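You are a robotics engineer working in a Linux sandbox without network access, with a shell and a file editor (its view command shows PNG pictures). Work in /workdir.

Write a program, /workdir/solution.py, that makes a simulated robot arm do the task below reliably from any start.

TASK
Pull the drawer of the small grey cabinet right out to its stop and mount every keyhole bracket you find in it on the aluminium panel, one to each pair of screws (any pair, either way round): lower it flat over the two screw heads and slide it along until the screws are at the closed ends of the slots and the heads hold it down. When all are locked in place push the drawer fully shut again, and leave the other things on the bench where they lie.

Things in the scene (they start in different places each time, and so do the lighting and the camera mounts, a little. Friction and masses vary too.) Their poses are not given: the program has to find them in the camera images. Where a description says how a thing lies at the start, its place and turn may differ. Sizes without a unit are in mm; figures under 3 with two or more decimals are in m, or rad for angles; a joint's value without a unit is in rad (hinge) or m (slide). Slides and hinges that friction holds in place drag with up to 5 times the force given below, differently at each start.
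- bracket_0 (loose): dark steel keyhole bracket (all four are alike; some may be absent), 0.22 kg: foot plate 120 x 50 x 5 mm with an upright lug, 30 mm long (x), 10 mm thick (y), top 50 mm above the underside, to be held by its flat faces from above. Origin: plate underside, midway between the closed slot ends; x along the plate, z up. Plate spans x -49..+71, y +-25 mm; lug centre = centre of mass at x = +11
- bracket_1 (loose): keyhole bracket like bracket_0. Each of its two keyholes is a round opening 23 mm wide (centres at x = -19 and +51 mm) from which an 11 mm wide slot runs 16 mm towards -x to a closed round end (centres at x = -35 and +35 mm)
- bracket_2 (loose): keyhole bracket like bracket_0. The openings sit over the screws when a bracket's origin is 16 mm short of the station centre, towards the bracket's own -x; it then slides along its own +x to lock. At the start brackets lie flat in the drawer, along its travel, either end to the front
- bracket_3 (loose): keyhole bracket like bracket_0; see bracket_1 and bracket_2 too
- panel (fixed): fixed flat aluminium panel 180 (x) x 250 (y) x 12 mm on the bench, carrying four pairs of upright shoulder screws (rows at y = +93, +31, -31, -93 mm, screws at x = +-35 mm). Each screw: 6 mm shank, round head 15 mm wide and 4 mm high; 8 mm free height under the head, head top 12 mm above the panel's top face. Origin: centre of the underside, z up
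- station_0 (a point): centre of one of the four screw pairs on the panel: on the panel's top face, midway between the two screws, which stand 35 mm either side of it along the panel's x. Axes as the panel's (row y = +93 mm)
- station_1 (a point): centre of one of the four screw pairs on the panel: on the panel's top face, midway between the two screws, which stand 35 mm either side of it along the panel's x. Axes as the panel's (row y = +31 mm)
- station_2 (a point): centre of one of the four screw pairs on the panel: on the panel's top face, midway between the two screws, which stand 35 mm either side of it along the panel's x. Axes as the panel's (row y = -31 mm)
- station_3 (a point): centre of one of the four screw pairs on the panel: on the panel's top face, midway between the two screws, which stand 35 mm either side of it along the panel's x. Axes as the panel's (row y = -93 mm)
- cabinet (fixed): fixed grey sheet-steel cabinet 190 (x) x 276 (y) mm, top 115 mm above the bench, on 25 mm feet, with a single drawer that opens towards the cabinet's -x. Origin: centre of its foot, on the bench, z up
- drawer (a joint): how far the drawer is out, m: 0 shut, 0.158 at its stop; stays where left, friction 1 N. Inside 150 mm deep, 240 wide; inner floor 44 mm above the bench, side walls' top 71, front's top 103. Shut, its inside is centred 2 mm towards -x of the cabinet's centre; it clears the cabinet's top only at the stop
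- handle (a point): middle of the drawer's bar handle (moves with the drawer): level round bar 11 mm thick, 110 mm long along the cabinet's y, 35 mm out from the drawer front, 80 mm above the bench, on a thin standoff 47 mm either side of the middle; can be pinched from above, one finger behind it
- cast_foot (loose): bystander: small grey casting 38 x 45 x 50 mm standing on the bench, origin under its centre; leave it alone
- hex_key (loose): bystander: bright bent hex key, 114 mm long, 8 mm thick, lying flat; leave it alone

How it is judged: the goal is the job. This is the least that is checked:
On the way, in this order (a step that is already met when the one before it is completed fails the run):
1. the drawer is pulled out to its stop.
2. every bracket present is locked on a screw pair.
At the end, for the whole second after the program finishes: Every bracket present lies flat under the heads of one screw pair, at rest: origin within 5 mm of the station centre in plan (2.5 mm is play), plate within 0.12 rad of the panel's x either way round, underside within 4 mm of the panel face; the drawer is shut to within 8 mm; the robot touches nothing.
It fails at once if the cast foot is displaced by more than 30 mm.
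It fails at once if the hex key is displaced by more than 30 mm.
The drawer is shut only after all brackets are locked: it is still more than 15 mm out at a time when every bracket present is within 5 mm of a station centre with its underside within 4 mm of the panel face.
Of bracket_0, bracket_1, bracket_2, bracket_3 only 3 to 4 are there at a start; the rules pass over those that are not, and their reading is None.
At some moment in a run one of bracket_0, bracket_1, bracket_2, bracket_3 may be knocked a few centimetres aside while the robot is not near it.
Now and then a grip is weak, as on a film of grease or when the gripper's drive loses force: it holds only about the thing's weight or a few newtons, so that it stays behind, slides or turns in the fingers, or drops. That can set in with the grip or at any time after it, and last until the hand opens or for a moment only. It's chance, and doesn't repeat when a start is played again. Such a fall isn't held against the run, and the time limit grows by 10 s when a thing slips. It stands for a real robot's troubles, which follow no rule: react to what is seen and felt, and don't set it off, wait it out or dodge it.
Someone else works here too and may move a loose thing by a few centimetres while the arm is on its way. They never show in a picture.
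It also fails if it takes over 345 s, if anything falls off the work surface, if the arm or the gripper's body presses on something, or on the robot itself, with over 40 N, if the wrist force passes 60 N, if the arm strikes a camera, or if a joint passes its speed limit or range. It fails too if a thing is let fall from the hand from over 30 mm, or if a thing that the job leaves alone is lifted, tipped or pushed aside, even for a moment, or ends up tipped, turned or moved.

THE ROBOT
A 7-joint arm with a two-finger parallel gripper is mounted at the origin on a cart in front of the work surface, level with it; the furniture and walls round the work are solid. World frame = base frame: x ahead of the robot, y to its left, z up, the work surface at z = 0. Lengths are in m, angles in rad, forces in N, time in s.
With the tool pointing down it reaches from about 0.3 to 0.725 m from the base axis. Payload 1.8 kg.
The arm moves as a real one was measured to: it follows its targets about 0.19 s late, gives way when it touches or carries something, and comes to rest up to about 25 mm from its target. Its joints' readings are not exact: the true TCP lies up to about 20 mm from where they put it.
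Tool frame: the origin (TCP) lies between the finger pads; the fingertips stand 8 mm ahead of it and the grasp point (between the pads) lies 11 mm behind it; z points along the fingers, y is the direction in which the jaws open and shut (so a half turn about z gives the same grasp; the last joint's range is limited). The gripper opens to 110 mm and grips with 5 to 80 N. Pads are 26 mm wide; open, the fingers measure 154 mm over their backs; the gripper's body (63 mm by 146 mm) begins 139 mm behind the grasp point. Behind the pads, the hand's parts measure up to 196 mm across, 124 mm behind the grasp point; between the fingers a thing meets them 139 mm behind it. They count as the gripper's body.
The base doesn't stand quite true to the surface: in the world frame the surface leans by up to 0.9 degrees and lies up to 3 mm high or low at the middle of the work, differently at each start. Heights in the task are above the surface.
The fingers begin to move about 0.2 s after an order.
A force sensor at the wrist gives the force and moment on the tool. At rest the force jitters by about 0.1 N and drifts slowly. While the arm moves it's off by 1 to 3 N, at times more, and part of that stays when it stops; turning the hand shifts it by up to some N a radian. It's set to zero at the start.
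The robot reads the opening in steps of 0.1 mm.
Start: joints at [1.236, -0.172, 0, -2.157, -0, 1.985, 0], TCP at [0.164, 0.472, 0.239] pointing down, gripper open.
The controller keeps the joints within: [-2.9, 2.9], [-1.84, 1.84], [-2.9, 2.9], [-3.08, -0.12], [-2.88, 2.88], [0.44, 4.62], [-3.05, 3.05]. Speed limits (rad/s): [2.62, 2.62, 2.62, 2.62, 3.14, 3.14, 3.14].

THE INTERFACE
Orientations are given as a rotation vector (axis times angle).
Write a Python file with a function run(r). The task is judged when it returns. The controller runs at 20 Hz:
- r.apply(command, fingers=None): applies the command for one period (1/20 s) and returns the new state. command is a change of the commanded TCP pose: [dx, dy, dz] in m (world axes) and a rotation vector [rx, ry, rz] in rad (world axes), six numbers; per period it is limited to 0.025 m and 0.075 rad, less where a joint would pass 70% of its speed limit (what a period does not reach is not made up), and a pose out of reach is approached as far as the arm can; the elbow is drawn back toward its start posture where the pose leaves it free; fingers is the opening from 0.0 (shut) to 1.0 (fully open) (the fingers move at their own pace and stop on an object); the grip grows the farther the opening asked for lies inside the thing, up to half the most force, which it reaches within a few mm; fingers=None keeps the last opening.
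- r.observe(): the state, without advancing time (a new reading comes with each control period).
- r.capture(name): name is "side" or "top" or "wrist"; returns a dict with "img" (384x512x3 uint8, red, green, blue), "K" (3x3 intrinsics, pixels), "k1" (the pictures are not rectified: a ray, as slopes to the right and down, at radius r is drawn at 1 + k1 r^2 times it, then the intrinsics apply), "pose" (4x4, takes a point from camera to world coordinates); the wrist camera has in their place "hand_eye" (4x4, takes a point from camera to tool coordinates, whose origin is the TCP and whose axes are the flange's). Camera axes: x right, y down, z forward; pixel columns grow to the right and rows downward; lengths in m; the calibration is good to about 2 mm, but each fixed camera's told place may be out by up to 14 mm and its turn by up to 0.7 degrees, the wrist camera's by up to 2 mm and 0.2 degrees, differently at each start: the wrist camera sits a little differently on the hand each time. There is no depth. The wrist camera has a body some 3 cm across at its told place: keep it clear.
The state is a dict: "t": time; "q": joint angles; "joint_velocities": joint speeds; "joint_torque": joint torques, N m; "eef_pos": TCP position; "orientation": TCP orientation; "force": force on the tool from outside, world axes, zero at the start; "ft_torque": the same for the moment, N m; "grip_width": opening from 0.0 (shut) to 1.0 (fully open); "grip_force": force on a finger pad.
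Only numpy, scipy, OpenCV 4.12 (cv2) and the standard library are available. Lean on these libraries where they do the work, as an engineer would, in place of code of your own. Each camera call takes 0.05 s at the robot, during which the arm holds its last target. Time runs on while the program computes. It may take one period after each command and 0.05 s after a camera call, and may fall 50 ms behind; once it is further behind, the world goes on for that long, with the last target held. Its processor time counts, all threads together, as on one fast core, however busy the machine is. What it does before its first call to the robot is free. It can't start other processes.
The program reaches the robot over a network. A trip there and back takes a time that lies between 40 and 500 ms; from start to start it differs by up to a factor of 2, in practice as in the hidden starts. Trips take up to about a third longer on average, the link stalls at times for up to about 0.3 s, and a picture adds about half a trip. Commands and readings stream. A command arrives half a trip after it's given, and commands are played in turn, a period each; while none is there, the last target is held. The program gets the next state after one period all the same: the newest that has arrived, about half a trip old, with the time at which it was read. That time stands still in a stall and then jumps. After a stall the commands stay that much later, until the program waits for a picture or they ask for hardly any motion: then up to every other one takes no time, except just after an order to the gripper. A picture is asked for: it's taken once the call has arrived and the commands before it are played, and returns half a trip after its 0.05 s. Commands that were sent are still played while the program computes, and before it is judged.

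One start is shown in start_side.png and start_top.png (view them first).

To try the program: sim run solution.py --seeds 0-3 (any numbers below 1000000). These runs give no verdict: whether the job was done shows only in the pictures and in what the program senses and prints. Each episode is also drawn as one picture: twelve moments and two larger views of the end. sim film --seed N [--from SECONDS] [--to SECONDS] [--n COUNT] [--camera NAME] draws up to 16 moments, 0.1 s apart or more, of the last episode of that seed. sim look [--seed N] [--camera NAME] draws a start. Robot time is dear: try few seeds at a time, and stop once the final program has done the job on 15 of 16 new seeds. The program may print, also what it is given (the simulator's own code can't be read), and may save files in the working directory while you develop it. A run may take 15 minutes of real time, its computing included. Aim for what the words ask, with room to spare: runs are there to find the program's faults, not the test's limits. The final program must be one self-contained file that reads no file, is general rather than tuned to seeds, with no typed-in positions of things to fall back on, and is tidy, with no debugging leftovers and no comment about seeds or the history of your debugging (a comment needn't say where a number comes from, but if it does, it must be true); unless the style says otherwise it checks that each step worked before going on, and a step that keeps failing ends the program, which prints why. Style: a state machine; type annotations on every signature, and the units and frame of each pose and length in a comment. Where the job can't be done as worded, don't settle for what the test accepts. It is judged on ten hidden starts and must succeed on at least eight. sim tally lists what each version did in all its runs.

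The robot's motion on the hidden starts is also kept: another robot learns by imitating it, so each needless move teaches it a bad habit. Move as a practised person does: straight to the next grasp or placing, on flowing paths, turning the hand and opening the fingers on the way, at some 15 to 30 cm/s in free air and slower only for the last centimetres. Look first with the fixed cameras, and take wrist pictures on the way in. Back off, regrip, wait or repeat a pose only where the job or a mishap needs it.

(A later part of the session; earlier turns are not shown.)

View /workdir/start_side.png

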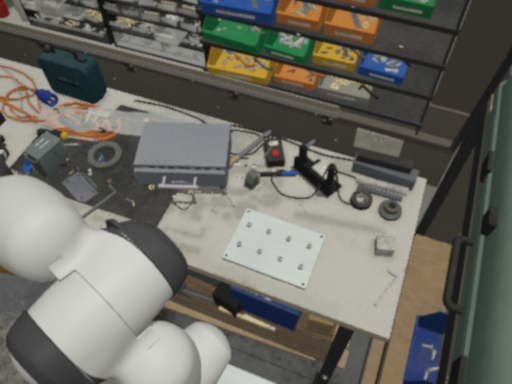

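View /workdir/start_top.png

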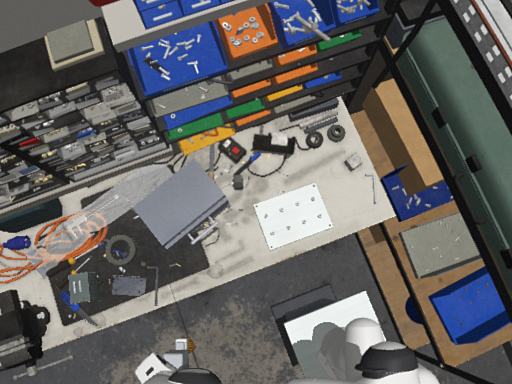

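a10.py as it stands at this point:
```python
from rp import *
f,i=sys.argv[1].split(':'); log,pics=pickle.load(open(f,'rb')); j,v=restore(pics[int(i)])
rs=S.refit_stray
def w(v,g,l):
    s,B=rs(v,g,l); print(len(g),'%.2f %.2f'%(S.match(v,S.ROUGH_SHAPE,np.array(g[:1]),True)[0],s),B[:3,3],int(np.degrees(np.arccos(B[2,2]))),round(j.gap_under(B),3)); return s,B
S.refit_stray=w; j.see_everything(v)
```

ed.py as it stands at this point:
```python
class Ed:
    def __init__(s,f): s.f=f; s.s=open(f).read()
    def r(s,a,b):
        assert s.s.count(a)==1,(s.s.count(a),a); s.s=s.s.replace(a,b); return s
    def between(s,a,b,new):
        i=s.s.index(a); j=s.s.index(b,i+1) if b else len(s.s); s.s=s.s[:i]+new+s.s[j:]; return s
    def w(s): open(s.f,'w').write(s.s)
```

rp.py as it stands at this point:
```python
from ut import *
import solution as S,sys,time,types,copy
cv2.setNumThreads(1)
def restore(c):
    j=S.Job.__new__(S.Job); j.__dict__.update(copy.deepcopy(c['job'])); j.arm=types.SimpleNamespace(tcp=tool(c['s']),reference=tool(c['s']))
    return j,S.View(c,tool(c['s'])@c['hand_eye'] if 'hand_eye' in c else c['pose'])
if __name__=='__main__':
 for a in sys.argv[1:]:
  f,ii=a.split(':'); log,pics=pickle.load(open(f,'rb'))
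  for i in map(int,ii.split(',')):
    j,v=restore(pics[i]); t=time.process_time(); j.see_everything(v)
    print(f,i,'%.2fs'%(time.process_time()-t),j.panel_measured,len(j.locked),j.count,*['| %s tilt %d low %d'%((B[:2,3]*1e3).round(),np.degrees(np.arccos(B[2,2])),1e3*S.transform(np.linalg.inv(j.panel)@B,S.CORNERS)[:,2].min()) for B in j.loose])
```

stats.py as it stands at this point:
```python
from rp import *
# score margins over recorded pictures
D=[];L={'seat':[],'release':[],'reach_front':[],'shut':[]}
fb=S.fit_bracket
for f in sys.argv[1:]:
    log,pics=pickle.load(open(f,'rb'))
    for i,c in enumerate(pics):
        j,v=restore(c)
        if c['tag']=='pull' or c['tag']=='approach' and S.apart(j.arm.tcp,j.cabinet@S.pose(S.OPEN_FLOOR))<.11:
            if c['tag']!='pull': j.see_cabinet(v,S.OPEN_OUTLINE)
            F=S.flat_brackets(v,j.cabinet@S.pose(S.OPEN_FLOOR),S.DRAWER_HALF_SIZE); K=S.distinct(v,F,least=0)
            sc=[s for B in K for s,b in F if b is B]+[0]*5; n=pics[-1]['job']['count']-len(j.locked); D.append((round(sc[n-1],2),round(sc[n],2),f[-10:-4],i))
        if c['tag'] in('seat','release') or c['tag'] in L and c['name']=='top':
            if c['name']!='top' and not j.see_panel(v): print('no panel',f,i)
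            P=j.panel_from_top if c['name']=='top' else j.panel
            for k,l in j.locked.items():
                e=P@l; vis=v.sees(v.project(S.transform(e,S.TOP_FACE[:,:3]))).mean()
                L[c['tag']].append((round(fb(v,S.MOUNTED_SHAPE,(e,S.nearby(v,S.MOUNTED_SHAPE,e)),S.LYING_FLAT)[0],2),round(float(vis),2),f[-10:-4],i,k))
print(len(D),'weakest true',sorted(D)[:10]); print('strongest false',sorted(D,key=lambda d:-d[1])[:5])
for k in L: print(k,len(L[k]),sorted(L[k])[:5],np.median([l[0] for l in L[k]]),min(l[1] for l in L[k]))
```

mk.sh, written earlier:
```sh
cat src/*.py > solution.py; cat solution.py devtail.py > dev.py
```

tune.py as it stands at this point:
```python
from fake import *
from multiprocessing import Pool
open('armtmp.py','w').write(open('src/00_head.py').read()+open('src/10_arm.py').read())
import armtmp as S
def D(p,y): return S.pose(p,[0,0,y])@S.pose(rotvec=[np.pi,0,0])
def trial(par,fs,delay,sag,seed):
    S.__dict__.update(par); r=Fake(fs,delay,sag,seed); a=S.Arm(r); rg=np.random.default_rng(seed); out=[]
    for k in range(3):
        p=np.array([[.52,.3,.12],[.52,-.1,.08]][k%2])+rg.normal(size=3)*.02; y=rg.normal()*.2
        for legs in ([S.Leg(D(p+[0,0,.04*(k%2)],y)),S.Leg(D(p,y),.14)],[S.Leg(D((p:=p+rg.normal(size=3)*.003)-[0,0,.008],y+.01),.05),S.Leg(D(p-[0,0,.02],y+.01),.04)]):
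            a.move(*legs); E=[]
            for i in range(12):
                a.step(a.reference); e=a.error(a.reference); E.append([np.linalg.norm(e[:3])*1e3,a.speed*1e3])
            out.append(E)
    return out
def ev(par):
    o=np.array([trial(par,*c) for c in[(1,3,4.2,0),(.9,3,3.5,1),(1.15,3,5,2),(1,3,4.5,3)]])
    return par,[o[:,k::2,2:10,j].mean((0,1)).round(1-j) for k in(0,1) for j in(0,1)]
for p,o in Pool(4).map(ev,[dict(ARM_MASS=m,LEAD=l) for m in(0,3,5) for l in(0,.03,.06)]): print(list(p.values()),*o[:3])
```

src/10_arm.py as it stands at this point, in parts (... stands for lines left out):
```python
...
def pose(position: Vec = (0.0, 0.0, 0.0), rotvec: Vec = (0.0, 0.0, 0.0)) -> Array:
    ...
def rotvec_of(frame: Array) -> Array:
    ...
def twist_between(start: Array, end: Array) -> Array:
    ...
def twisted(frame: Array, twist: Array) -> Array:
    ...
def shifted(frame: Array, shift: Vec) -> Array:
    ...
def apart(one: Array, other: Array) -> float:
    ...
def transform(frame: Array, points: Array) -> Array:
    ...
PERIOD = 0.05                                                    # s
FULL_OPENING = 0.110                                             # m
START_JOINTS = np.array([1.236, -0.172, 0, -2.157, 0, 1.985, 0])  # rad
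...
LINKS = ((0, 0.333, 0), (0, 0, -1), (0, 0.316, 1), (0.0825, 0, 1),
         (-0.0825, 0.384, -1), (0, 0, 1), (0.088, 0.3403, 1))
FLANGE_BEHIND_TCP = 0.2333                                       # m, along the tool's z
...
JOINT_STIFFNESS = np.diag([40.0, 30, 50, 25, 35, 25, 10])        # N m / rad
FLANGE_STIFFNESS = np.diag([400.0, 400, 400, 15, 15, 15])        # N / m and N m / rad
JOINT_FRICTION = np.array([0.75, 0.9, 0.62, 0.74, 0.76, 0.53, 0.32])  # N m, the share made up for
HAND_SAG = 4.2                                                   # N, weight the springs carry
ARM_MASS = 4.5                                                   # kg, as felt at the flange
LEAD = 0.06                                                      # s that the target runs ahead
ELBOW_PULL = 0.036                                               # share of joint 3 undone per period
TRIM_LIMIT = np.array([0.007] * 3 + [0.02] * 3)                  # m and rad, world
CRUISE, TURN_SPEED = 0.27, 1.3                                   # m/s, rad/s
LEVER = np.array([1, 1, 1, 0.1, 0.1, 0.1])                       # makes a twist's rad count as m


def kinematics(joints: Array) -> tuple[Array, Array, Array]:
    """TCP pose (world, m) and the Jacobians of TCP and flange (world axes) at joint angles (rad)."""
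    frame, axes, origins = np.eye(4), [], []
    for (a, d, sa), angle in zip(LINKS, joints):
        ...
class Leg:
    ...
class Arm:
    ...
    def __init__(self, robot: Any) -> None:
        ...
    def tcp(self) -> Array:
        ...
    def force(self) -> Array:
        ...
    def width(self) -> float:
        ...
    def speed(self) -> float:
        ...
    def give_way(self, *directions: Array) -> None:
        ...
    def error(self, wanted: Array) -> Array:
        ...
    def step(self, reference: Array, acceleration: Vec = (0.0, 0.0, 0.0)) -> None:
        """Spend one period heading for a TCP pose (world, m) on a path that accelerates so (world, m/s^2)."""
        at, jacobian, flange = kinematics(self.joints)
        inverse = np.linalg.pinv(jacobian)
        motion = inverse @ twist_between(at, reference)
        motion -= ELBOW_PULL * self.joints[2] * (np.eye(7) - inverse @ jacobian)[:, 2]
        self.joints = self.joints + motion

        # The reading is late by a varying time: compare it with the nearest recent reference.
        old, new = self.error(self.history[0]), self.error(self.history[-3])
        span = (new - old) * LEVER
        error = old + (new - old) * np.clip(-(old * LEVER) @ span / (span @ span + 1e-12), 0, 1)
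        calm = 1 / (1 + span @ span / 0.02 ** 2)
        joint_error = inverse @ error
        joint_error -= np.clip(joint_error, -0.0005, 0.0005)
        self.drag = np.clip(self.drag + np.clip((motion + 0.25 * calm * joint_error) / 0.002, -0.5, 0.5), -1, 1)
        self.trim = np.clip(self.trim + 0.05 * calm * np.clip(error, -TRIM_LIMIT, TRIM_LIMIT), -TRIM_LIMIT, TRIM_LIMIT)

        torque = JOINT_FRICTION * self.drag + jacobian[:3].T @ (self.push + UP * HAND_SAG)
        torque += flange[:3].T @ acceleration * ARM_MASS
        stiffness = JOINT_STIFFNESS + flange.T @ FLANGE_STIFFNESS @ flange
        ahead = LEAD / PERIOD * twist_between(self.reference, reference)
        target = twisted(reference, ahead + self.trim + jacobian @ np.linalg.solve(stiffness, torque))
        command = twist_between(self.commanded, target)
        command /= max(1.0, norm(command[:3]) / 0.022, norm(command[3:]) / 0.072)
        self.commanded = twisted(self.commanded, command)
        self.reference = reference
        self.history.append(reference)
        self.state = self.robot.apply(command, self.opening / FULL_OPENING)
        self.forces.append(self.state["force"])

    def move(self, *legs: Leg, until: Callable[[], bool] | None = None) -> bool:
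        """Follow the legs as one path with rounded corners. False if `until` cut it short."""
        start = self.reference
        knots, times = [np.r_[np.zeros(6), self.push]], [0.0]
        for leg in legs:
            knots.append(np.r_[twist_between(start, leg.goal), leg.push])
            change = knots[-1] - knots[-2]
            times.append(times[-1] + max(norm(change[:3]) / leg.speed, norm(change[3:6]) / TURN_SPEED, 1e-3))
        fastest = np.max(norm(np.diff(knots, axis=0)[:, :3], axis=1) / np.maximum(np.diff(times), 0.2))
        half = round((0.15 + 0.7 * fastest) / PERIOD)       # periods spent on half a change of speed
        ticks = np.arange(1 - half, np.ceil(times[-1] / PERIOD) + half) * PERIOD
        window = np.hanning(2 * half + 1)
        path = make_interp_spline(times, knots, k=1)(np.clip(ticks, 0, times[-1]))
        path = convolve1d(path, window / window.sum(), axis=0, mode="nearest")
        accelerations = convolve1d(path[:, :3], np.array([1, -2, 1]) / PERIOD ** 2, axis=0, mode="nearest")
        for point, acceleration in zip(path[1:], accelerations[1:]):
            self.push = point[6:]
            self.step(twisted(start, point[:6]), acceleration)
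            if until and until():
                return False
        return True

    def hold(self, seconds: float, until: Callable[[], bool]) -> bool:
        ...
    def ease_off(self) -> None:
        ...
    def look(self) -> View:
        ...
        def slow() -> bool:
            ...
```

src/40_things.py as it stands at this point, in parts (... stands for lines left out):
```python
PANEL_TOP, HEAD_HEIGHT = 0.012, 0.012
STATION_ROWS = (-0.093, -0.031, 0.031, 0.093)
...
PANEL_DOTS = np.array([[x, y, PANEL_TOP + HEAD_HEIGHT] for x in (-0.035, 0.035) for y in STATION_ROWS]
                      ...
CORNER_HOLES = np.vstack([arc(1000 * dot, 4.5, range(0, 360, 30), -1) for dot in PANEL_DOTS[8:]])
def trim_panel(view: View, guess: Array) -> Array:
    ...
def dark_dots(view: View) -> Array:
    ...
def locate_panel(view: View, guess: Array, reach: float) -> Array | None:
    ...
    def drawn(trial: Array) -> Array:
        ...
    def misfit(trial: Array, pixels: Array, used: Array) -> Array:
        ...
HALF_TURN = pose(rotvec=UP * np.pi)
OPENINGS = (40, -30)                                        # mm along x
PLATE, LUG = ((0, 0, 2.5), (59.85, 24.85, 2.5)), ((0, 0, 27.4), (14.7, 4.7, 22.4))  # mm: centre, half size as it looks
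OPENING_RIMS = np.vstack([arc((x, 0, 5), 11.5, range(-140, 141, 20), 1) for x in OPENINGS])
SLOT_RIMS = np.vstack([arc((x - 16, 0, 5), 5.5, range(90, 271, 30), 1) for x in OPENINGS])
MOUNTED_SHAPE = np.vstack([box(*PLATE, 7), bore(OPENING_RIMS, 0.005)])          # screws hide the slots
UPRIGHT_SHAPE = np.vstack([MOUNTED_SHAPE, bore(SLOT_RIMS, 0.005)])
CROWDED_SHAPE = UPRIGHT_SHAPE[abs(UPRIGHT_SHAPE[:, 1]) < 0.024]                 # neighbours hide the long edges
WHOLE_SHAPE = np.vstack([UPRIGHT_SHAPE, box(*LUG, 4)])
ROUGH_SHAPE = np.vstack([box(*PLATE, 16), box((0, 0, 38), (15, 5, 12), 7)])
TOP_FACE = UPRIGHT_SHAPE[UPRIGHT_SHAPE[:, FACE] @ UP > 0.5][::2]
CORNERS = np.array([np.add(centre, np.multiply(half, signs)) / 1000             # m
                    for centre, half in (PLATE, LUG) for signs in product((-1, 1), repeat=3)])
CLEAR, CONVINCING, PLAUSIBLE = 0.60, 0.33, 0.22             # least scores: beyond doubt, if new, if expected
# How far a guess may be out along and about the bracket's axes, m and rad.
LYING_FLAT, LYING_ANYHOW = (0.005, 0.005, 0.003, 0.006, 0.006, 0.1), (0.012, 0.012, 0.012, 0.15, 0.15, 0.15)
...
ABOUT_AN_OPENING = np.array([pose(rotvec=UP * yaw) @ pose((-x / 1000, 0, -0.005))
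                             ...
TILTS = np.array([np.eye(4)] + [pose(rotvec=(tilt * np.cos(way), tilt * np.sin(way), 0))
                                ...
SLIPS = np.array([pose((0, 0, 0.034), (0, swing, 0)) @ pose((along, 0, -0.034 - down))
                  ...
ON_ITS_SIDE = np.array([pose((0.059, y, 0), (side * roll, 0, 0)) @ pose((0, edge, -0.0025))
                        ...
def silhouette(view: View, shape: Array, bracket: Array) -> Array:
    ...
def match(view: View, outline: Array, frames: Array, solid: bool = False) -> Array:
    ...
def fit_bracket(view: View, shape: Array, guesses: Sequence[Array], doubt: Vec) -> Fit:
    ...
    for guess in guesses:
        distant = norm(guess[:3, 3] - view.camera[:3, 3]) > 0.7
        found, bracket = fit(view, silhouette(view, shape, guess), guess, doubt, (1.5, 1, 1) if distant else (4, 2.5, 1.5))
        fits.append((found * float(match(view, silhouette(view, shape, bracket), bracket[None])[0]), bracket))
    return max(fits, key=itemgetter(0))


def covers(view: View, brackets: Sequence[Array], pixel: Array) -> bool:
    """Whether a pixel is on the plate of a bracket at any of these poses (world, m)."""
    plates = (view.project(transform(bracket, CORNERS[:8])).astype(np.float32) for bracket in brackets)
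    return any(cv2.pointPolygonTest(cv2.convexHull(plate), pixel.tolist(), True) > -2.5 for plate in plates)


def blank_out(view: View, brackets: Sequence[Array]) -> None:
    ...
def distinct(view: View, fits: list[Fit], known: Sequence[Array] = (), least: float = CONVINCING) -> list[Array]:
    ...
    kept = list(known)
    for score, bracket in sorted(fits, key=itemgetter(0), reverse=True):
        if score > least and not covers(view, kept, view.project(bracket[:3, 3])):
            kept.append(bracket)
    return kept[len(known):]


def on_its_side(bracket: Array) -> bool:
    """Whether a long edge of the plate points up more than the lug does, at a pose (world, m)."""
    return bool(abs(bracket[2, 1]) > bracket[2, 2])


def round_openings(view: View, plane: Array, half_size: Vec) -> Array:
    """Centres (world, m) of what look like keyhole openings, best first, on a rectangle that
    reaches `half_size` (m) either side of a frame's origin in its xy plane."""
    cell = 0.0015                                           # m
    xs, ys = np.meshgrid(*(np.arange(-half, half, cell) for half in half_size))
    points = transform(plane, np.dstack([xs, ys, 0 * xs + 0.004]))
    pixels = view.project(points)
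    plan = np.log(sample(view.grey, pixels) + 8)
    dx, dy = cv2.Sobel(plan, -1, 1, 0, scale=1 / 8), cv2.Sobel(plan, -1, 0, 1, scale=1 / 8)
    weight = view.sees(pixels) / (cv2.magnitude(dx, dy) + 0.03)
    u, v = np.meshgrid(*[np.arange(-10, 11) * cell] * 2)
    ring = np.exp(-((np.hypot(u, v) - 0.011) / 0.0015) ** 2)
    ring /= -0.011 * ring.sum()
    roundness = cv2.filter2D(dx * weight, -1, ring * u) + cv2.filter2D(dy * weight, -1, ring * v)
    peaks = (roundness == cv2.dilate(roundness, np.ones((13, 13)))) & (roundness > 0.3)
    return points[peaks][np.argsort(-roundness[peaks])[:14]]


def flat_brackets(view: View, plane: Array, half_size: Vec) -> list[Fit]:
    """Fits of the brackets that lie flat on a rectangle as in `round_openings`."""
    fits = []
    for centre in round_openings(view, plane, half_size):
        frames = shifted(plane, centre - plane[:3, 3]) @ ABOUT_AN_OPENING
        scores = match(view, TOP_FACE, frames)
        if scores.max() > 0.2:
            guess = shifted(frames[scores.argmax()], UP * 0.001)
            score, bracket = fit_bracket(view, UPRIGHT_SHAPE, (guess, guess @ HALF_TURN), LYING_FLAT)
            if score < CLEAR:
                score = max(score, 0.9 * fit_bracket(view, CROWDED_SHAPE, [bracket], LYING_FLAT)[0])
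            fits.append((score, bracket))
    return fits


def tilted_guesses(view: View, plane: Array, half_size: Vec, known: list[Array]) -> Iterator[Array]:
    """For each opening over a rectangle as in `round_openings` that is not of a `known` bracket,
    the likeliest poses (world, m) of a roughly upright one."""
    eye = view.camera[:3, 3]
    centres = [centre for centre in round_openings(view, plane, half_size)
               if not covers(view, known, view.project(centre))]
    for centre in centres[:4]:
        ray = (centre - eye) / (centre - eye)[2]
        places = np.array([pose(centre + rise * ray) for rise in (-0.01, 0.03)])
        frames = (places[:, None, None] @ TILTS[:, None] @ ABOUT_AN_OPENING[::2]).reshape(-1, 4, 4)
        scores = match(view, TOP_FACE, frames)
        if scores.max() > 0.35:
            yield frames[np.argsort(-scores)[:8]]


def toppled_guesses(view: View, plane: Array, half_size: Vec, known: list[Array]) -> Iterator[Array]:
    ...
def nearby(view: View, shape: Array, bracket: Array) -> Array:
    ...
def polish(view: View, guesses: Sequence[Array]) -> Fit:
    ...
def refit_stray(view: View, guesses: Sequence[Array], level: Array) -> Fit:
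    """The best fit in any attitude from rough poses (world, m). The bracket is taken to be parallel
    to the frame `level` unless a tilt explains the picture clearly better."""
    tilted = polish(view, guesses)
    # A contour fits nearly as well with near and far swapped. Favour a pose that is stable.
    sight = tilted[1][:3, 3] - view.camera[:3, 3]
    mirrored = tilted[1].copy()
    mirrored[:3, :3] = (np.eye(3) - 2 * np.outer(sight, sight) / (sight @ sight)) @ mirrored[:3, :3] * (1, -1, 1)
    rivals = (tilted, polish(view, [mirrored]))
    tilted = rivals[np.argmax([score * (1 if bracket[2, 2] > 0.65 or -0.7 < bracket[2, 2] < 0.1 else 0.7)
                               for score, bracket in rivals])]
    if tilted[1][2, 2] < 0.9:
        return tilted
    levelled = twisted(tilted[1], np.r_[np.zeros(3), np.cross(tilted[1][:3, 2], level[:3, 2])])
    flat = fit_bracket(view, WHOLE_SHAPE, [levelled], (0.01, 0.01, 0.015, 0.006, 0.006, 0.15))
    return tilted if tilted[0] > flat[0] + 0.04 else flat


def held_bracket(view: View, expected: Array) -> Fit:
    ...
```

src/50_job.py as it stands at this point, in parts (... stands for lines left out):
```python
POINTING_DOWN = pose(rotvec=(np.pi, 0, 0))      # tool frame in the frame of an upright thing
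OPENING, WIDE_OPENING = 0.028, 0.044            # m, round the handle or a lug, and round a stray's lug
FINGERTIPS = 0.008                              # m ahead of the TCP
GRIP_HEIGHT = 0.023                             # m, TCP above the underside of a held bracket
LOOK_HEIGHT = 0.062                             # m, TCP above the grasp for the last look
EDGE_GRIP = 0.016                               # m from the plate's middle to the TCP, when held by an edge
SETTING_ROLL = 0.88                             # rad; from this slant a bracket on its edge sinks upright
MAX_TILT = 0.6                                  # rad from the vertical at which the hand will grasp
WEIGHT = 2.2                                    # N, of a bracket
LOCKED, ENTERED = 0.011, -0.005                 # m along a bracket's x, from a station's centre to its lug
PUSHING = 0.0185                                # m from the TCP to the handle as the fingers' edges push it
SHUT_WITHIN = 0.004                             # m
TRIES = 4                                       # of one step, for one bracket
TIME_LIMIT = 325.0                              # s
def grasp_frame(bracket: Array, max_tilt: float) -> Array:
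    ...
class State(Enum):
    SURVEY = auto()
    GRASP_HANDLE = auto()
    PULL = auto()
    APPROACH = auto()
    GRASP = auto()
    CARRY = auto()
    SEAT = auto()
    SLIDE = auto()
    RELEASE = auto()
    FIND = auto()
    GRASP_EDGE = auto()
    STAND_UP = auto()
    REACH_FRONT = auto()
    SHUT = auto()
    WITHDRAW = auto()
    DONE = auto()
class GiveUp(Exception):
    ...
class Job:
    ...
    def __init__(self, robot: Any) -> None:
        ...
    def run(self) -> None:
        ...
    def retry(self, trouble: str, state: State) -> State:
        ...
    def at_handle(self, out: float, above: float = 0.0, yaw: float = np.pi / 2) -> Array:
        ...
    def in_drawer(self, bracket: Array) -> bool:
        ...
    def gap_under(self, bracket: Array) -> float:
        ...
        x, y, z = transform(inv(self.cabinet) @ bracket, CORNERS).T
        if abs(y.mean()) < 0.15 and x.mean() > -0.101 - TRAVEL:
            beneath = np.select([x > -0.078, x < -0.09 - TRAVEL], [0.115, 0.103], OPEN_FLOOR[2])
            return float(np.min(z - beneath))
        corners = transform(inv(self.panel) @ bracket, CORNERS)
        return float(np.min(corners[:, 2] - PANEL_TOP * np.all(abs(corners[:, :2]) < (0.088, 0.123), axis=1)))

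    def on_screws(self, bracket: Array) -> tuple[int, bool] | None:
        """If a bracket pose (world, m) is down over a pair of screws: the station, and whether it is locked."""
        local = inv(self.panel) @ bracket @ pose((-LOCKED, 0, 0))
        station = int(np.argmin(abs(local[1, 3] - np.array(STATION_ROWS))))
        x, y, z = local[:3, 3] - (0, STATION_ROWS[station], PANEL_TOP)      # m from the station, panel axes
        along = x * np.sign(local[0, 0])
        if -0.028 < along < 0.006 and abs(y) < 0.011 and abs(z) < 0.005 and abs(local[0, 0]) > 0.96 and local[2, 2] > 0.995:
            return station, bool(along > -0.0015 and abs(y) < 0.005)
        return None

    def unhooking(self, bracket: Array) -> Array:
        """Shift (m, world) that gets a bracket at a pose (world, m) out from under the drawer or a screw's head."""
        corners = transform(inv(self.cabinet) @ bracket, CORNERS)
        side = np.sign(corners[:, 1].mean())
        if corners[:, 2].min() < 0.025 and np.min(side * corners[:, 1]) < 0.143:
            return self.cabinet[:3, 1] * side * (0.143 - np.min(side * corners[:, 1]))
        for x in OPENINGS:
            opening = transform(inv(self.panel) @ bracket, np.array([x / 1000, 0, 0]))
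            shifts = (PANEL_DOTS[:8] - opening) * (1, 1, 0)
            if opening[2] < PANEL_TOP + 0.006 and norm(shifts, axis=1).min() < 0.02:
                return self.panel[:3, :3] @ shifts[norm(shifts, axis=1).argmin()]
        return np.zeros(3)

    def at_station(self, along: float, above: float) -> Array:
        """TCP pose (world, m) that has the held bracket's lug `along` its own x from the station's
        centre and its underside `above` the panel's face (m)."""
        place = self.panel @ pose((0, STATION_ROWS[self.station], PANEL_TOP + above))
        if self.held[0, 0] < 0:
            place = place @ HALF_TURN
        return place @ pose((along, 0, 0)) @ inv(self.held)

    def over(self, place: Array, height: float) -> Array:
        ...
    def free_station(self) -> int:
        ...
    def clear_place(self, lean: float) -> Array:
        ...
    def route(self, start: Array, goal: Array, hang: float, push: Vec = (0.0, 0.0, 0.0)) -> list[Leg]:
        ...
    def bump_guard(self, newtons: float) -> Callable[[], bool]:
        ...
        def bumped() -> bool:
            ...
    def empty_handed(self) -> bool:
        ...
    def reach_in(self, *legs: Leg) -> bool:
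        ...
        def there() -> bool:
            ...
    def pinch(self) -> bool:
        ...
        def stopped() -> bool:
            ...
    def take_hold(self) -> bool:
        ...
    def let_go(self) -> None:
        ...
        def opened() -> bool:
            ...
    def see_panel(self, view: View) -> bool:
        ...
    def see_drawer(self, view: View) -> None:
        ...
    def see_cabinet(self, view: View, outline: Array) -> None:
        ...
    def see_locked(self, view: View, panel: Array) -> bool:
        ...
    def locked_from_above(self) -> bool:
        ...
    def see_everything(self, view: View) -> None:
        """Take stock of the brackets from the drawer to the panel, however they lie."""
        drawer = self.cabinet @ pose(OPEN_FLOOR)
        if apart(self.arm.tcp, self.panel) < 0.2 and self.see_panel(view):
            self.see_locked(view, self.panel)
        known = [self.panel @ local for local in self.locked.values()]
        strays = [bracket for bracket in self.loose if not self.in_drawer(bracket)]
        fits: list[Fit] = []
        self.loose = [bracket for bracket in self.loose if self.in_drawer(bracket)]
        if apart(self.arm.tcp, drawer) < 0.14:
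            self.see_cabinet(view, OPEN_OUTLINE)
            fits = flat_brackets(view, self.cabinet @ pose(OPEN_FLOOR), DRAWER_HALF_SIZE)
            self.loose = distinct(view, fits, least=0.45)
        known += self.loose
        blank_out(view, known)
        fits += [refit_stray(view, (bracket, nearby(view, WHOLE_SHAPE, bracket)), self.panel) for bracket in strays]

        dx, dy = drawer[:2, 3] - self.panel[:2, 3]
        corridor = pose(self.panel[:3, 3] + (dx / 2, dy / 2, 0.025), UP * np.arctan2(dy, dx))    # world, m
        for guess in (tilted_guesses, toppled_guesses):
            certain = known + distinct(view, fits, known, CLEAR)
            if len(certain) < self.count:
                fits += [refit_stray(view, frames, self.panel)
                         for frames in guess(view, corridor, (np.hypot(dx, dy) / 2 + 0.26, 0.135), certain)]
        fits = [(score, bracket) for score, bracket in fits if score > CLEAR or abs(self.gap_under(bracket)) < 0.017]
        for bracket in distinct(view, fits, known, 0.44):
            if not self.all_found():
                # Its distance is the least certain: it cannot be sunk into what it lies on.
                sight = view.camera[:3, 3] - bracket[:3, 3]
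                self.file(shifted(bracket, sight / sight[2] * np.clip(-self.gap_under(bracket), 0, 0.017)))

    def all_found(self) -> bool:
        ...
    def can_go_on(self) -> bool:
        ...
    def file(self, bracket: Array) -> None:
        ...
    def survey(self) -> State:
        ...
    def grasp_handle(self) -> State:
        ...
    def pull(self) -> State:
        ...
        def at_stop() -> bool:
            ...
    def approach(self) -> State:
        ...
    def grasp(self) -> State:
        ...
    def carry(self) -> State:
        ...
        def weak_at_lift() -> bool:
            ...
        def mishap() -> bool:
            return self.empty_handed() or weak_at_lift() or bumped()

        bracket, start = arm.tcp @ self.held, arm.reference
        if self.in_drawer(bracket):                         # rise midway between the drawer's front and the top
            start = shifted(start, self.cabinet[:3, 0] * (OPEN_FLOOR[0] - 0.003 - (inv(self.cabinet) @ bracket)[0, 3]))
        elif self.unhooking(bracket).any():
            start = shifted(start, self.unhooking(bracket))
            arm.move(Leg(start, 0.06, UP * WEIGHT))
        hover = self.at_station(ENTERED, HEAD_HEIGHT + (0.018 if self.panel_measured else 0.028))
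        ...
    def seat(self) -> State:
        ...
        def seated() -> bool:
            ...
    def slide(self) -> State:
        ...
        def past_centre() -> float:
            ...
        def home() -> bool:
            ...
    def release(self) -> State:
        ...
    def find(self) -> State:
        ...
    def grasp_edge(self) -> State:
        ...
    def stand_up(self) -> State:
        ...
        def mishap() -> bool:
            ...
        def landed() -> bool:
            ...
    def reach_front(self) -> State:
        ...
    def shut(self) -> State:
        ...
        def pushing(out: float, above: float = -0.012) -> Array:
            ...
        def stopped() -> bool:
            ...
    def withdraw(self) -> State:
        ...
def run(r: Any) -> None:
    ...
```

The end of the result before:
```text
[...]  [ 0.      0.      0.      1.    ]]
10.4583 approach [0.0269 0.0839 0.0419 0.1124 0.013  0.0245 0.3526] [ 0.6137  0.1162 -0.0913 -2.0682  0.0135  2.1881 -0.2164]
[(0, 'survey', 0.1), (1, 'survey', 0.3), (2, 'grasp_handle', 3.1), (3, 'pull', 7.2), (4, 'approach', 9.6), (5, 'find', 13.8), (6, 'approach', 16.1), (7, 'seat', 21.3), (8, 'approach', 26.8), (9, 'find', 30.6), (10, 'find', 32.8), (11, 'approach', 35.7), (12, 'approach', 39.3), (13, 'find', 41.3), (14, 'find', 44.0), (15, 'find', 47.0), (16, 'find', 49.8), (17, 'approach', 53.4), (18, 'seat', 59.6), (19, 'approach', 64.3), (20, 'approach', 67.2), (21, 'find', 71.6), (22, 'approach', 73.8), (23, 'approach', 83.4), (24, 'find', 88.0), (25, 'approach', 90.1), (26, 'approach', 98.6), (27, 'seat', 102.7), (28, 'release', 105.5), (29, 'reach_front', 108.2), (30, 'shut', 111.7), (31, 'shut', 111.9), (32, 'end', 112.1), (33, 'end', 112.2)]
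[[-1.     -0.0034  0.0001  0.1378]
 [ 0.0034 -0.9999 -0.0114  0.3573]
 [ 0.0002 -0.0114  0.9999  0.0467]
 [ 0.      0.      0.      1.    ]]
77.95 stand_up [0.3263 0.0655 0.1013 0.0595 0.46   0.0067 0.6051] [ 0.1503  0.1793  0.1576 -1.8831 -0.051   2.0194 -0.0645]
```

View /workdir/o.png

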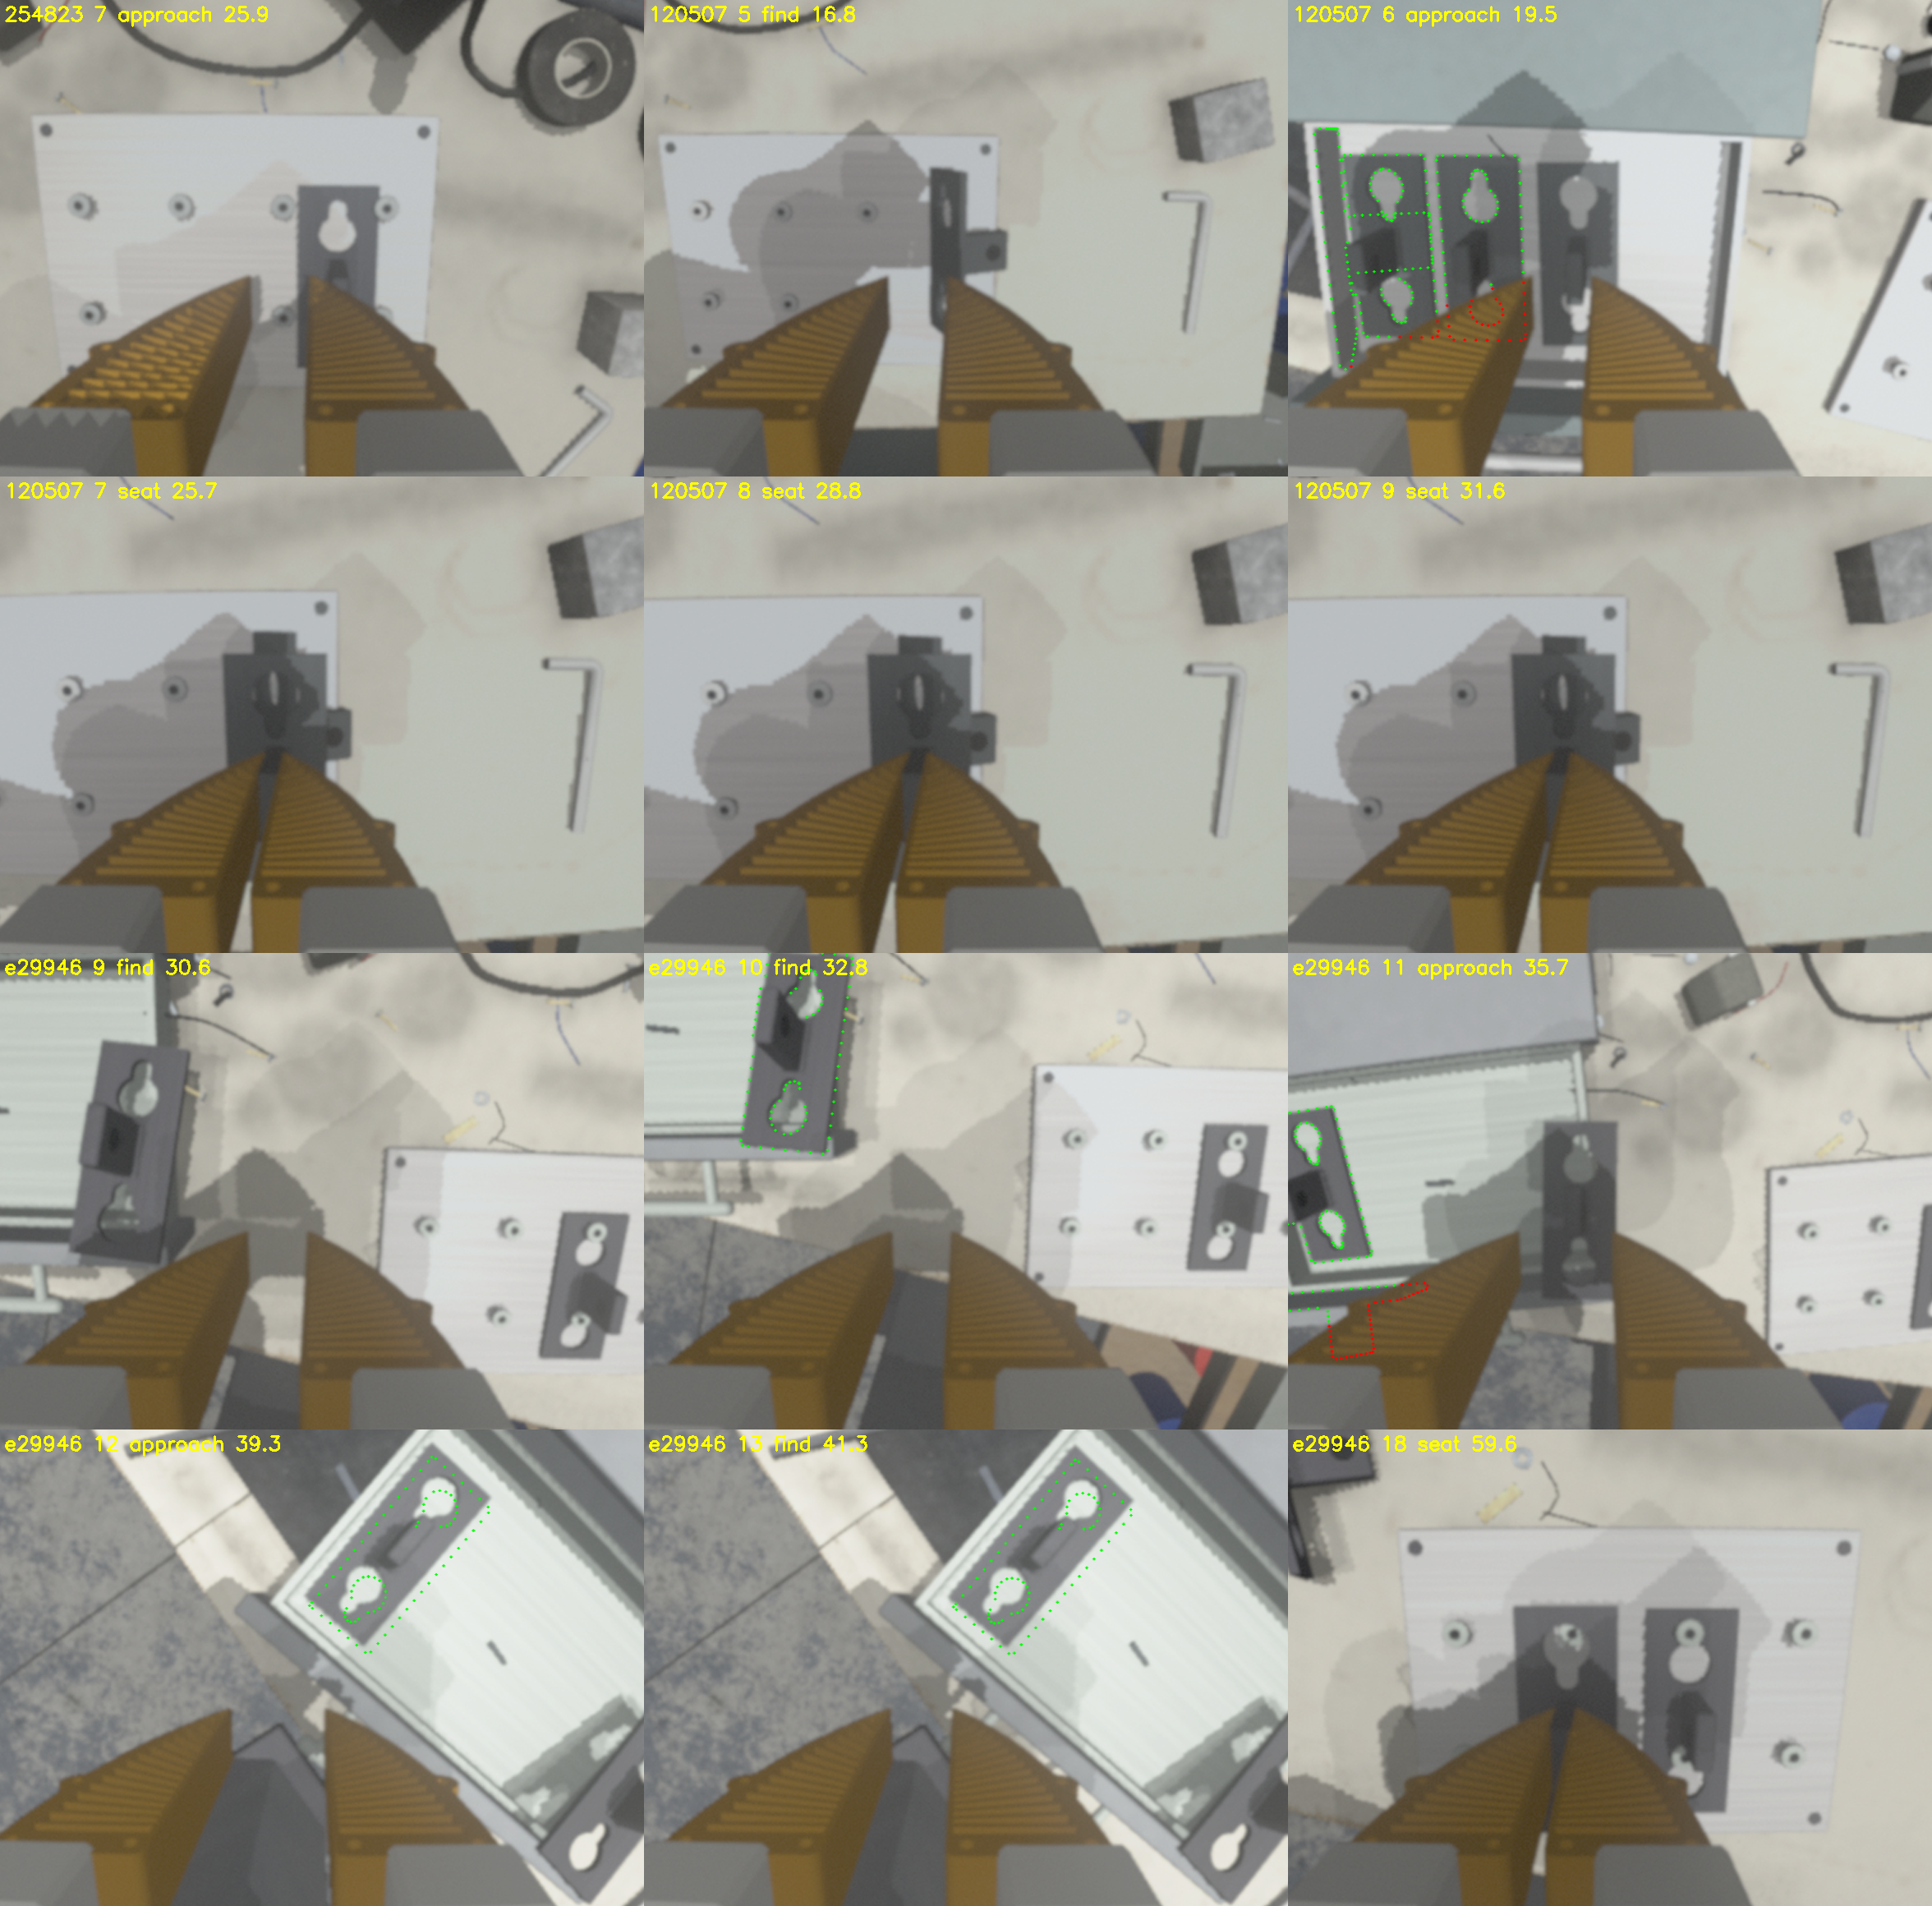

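```bash
cd /workdir; python3 a10.py keep/e120507.pkl:5; python3 - <<'E'
from ed import *
e=Ed('src/10_arm.py')
e.r("norm(command[3:]) / 0.072)","norm(command[3:]) / 0.072,\n                       np.max(abs(inverse @ command)) / (JOINT_SPEED * PERIOD))")
e.r("CRUISE, TURN_SPEED = 0.27, 1.3                                   # m/s, rad/s\n","CRUISE = 0.27                                                    # m/s\nTURN_SPEEDS, JOINT_SPEED = np.array([0.7, 0.7, 1.3]), 1.7        # rad/s: about the world's axes, of a joint\n")
e.r("norm(change[3:6]) / TURN_SPEED,","norm(change[3:6] / TURN_SPEEDS),")
e.r("        command /= max(","        # Stay inside the controller's limits, as what it cuts off is lost.\n        command /= max(").w()
e=Ed('src/40_things.py')
e.r('''    if tilted[1][2, 2] < 0.9:
        return tilted
''','''    if tilted[1][2, 2] < 0.9:                               # any dark bar has long edges: the others must show too
        crosswise = silhouette(view, CROSSWISE_SHAPE, tilted[1])
        pixels, normals, _ = draw(view, crosswise, tilted[1])
        shown = np.mean(agreement(view, crosswise, pixels[None], normals) * view.sees(pixels))
        return min(tilted[0], 1.8 * float(shown)), tilted[1]
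''')
e.r("ROUGH_SHAPE = ","CROSSWISE_SHAPE = WHOLE_SHAPE[abs(WHOLE_SHAPE[:, FACE] + WHOLE_SHAPE[:, OUTWARD])[:, 0] > 0.5]\nROUGH_SHAPE = ")
e.r("def round_openings(",'''def room_beside(points: Array) -> Array:
    """How far (m) points (m, bracket frame) are from the plate's metal, in its plane."""
    x, y = 1000 * points[..., 0], 1000 * points[..., 1]     # mm
    gaps = [np.hypot(np.maximum(abs(x) - 60, 0), np.maximum(abs(y) - 25, 0))]
    for centre in OPENINGS:
        gaps += [11.5 - np.hypot(x - centre, y), 5.5 - np.hypot(x - np.clip(x, centre - 16, centre), y)]
    return np.max(gaps, axis=0) / 1000


def round_openings(''')
e.w()
e=Ed('src/50_job.py')
e.between("        for x in OPENINGS:\n            opening","    def at_station",'''        heads = transform(inv(bracket) @ self.panel, PANEL_DOTS[:8])        # m, bracket frame
        heads = heads[(heads[:, 2] > 0.007) & (heads[:, 2] < 0.018)]
        if not len(heads):
            return np.zeros(3)
        # The shortest slide that runs into no shank and ends clear of all the heads.
        ways = np.radians(np.arange(0, 360, 10))
        slides = np.arange(0, 0.13, 0.001)[:, None, None] * np.c_[np.cos(ways), np.sin(ways), 0 * ways]
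        room = room_beside(heads - slides[..., None, :]).min(-1)
        freed = (room > 0.009) & (np.minimum.accumulate(room) >= min(0.0015, room[0, 0]))
        return bracket[:3, :3] @ slides[np.unravel_index(freed.argmax(), freed.shape)]

''')
e.between("        corridor = ","        for bracket in distinct(view, fits, known, 0.44)",'''        for guess, height in product((tilted_guesses, toppled_guesses), (0.025,)):
            pass
''')
e.r('''        for guess, height in product((tilted_guesses, toppled_guesses), (0.025,)):
            pass
''','''        for guess, height in ((tilted_guesses, 0.025), (toppled_guesses, 0.025), (tilted_guesses, 0.08)):
            corridor = pose(self.panel[:3, 3] + (dx / 2, dy / 2, height), UP * np.arctan2(dy, dx))    # world, m
            certain = known + distinct(view, fits, known, CLEAR)
            if len(certain) < self.count:
                fits += [refit_stray(view, frames, self.panel)
                         for frames in guess(view, corridor, (np.hypot(dx, dy) / 2 + 0.26, 0.135), certain)]
        fits = [(score, bracket) for score, bracket in fits
                if score > CLEAR or -0.017 < self.gap_under(bracket) < (0.11 if apart(bracket, drawer) < 0.17 else 0.03)]
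''')
e.r("            arm.move(Leg(start, 0.06, UP * WEIGHT))\n","            arm.move(Leg(start, 0.08, UP * WEIGHT))\n")
e.w()
E
sh mk.sh; for p in e120507.pkl:5 e120507.pkl:6 e29946.pkl:9 e29946.pkl:11 c84354.pkl:14 d254823.pkl:15 c84354.pkl:11 a84354.pkl:5 b84354.pkl:8; do echo $p; python3 a10.py keep/$p; done
python3 - <<'E'
from rp import *
log,pics=pickle.load(open('keep/e254823.pkl','rb')); j,v=restore(pics[-1]); print(j.unhooking(j.target))
for x,y in((.011,.031),(-.005,.031),(-.005,.038),(0,.123)): print(j.panel[:3,:3].T@j.unhooking(j.panel@S.pose((x,y,.012))))
E
```

```text
e120507.pkl:5
e120507.pkl:6
8 0.17 0.06 [0.5247 0.4825 0.023 ] 107 -0.095
10 0.42 0.28 [0.5151 0.4449 0.1247] 126 0.034
10 0.42 0.45 [0.5184 0.4449 0.1259] 126 0.037
10 0.41 0.48 [0.5171 0.4511 0.1132] 113 0.032
10 0.39 0.14 [0.614  0.3523 0.0547] 100 -0.099
8 0.03 0.15 [0.5345 0.4377 0.0998] 44 0.002
e29946.pkl:9
10 0.57 0.26 [0.4096 0.3271 0.0189] 64 -0.007
10 0.57 0.07 [0.4137 0.3275 0.0291] 81 -0.009
10 0.44 0.17 [0.5901 0.2662 0.1262] 81 -0.004
10 0.41 -0.17 [0.5925 0.2729 0.1212] 76 -0.007
e29946.pkl:11
2 0.20 0.55 [0.5223 0.1999 0.0995] 15 -0.004
8 0.27 0.55 [0.5223 0.1999 0.0994] 16 -0.004
10 0.49 -0.11 [0.5649 0.4534 0.0047] 81 -0.077
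10 0.43 0.20 [0.4031 0.379  0.0536] 61 -0.003
10 0.42 0.19 [0.4127 0.3639 0.0183] 62 -0.013
10 0.42 0.20 [0.577  0.4272 0.0358] 91 -0.13
8 0.30 0.56 [0.5222 0.1999 0.0994] 15 -0.004
8 0.11 0.30 [ 0.389  -0.0774  0.1243] 16 0.099
c84354.pkl:14
2 -0.03 0.07 [0.6223 0.3058 0.1218] 98 -0.026
8 0.13 0.15 [0.5988 0.1938 0.0009] 31 -0.034
10 0.47 0.42 [0.5137 0.4582 0.0786] 105 -0.01
10 0.42 0.08 [ 0.4419  0.1938 -0.0137] 121 -0.043
10 0.40 0.01 [0.5063 0.4983 0.0283] 133 -0.069
10 0.37 0.47 [0.4601 0.3728 0.0997] 123 0.009
d254823.pkl:15
10 0.52 0.64 [ 0.5768 -0.0947  0.0475] 106 -0.002
c84354.pkl:11
8 0.05 0.14 [0.4669 0.1468 0.0353] 29 0.009
10 0.62 0.48 [ 0.5575 -0.1324  0.0382] 113 -0.005
10 0.60 0.48 [ 0.5574 -0.1325  0.0381] 113 -0.005
8 0.04 0.11 [ 0.5659 -0.1573  0.1069] 1 0.088
a84354.pkl:5
10 0.63 0.75 [ 0.5527 -0.1298  0.0332] 112 -0.009
10 0.58 0.76 [ 0.5526 -0.1298  0.0327] 112 -0.009
10 0.36 0.21 [ 0.5838 -0.3762  0.0396] 62 -0.004
b84354.pkl:8
8 0.11 0.13 [ 0.6261 -0.3497  0.0172] 1 0.01
10 0.60 0.83 [ 0.5255 -0.1348  0.0339] 112 -0.005
10 0.50 0.39 [0.5371 0.2681 0.0781] 81 -0.011
10 0.49 0.01 [0.4556 0.2714 0.0743] 85 -0.07
10 0.48 0.21 [0.4491 0.2778 0.0832] 108 -0.061
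[-0.0866 -0.028  -0.    ]
[-0.014  0.    -0.   ]
[0. 0. 0.]
[-0.0009 -0.0049  0.    ]
[ 0.     0.004 -0.   ]
```

```bash
cd /workdir; python3 - <<'E'
from rp import *
log,pics=pickle.load(open('keep/e120507.pkl','rb'))
for i in (4,5,6):
    j,v=restore(pics[i]); print(j.count,j.locked.keys(),[((np.linalg.inv(j.cabinet)@b)[:3,3],j.in_drawer(b)) for b in j.loose])
E
```

```text
4 dict_keys([]) [(array([-0.1651,  0.0958,  0.045 ]), True), (array([-0.1643,  0.0375,  0.0456]), True), (array([-0.1664, -0.0235,  0.0456]), True), (array([-0.1665, -0.0789,  0.0447]), True)]
4 dict_keys([]) [(array([-0.1627, -0.0304,  0.0418]), True), (array([-0.1605,  0.0311,  0.0412]), True), (array([-0.1617,  0.0906,  0.04  ]), True), (array([-0.2298,  0.027 ,  0.0425]), True)]
4 dict_keys([]) [(array([-0.1627, -0.0304,  0.0418]), True), (array([-0.1605,  0.0311,  0.0412]), True), (array([-0.1617,  0.0906,  0.04  ]), True), (array([-0.2298,  0.027 ,  0.0425]), True)]
```

```bash
cd /workdir; python3 - <<'E'
from ed import *
e=Ed('src/40_things.py')
e.between("def covers(","def on_its_side",'''def plate_image(view: View, bracket: Array) -> Array:
    """The polygon (pixels) in which the plate of a bracket at a pose (world, m) is drawn."""
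    return cv2.convexHull(view.project(transform(bracket, CORNERS[:8])).astype(np.float32))


def covers(view: View, brackets: Sequence[Array], pixel: Array) -> bool:
    """Whether a pixel is on the plate of a bracket at any of these poses (world, m)."""
    return any(cv2.pointPolygonTest(plate_image(view, bracket), pixel.tolist(), True) > -2.5 for bracket in brackets)


def blank_out(view: View, brackets: Sequence[Array]) -> None:
    """Mark the plates of brackets at these poses (world, m) as blocked: no other shows against them."""
    for bracket in brackets:
        cv2.fillConvexPoly(view.clear, np.round(plate_image(view, bracket)).astype(np.int32), 0)


def distinct(view: View, fits: list[Fit], known: Sequence[Array] = (), least: float = CONVINCING) -> list[Array]:
    """Poses (world, m) of the good fits, best first, each bracket once and none of the `known` ones."""
    kept = list(known)
    for score, bracket in sorted(fits, key=itemgetter(0), reverse=True):
        plate = plate_image(view, bracket)
        shared = sum(cv2.intersectConvexConvex(plate, plate_image(view, other))[0] for other in kept)
        if score > least and shared < 0.3 * cv2.contourArea(plate):
            kept.append(bracket)
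    return kept[len(known):]


''')
e.r('''        scores = match(view, TOP_FACE, frames)
        if scores.max() > 0.2:
''','''        reach = abs((inv(plane) @ frames)[:, :2] @ np.c_[CORNERS, np.ones(len(CORNERS))].T).max(2)  # m, plane axes
        scores = match(view, TOP_FACE, frames) * np.all(reach < np.add(half_size, 0.012), axis=1)
        if scores.max() > 0.2:
''').r("lie flat on a rectangle as","lie flat inside a rectangle as")
e.w()
e=Ed('src/50_job.py')
e.between("        fits = [(score, bracket) for score, bracket in fits\n","            if not self.all_found():",'''        for bracket in distinct(view, list(filter(self.believable, fits)), known):
''')
e.r("    def on_screws(",'''    def believable(self, stray: Fit) -> bool:
        """Whether a fit is good enough, given how it would lie. The drawer's walls mimic a toppled plate."""
        score, bracket = stray
        at_drawer, gap = apart(bracket, self.cabinet @ pose(OPEN_FLOOR)) < 0.17, self.gap_under(bracket)
        if on_its_side(bracket):
            return score > CLEAR or (score > (0.52 if at_drawer else 0.4) and abs(gap) < 0.017)
        return score > CLEAR or (score > 0.4 and -0.017 < gap < (0.11 if at_drawer else 0.03))

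    def on_screws(''').w()
E
sh mk.sh; OMP_NUM_THREADS=1 python3 rp.py keep/d254823.pkl:7,13,15 keep/a437206.pkl:5,8,12 keep/a164679.pkl:10,11,19,21 keep/c84354.pkl:11,14 keep/b84354.pkl:6,8 keep/c254823.pkl:5,7 keep/e29946.pkl:9,10,11,14,15 | sed 's/| \[[^|]*tilt [01] low [45][0-9]//g'; OMP_NUM_THREADS=1 python3 stats.py data/run_*.pkl keep/[a-d]*.pkl
```

```text
keep/d254823.pkl 7 0.82s True 0 4   | [ 625. -219.] tilt 2 low 0
keep/d254823.pkl 13 0.26s True 1 4   | [582. -92.] tilt 107 low 12
keep/d254823.pkl 15 0.74s True 1 4   | [577. -94.] tilt 106 low 12
keep/a437206.pkl 5 0.98s True 0 3   | [572. -20.] tilt 115 low 11
keep/a437206.pkl 8 0.97s True 0 3   | [572. -17.] tilt 114 low 11
keep/a437206.pkl 12 1.05s True 1 3 | [557.  28.] tilt 20 low 11
keep/a164679.pkl 10 0.27s True 1 4   | [522. 304.] tilt 118 low 45
keep/a164679.pkl 11 0.36s True 1 4   | [525. 307.] tilt 115 low 45
keep/a164679.pkl 19 1.28s True 2 4 | [520. 308.] tilt 115 low 53 | [532. 276.] tilt 114 low 52
keep/a164679.pkl 21 1.57s True 2 4 | [525. 311.] tilt 115 low 52
keep/c84354.pkl 11 0.75s True 1 4 | [ 559. -133.] tilt 113 low 11
keep/c84354.pkl 14 1.18s True 1 4  
keep/b84354.pkl 6 0.95s True 0 4    | [ 532. -129.] tilt 112 low 11
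keep/b84354.pkl 8 1.51s True 0 4   | [502. 429.] tilt 0 low 60 | [ 528. -136.] tilt 112 low 11
keep/c254823.pkl 5 0.78s True 0 4   | [ 618. -228.] tilt 119 low 2
keep/c254823.pkl 7 0.66s True 0 4    | [ 617. -232.] tilt 120 low 0
keep/e29946.pkl 9 1.23s True 1 3 
keep/e29946.pkl 10 1.82s True 1 3  | [518. 200.] tilt 16 low 77
keep/e29946.pkl 11 2.60s True 1 3  | [524. 200.] tilt 15 low 79
keep/e29946.pkl 14 1.65s True 1 3 
keep/e29946.pkl 15 1.39s True 1 3  | [518. 201.] tilt 15 low 72
164 weakest true [(0, 0, '120507', 6), (0, 0, '164679', 11), (0, 0, '_29946', 17), (0.05, 0, '939449', 18), (0.06, 0.06, '437206', 9), (0.07, 0, '164679', 11), (0.07, 0, '164679', 11), (0.07, 0, '_84354', 14), (0.07, 0, 'c84354', 14), (0.08, 0, '254823', 16)]
strongest false [(0.82, 0.22, '164679', 18), (0.82, 0.22, '164679', 18), (0.77, 0.2, '130348', 10), (0.77, 0.19, '443288', 12), (0.79, 0.18, '143640', 9)]
seat 113 [(0.55, 0.72, '254823', 19, 0), (0.55, 0.78, '254823', 17, 0), (0.59, 0.72, '254823', 18, 0), (0.6, 0.7, '254823', 20, 0), (0.61, 0.72, '254823', 21, 0)] 0.85 0.65
release 86 [(0.65, 0.65, '166551', 16, 3), (0.66, 0.63, '377601', 12, 3), (0.67, 0.78, '966313', 15, 1), (0.7, 0.46, '961967', 21, 2), (0.7, 0.48, '451425', 13, 0)] 0.85 0.39
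reach_front 80 [(0.74, 1.0, '961967', 22, 2), (0.75, 1.0, '377601', 13, 3), (0.77, 1.0, '961967', 22, 0), (0.77, 1.0, '966313', 16, 1), (0.79, 1.0, '961967', 22, 1)] 0.84 1.0
shut 76 [(0.76, 1.0, '961967', 24, 2), (0.77, 1.0, '966313', 18, 1), (0.78, 1.0, '961967', 24, 0), (0.79, 1.0, '961967', 24, 1), (0.79, 1.0, '966313', 18, 2)] 0.84 1.0
```

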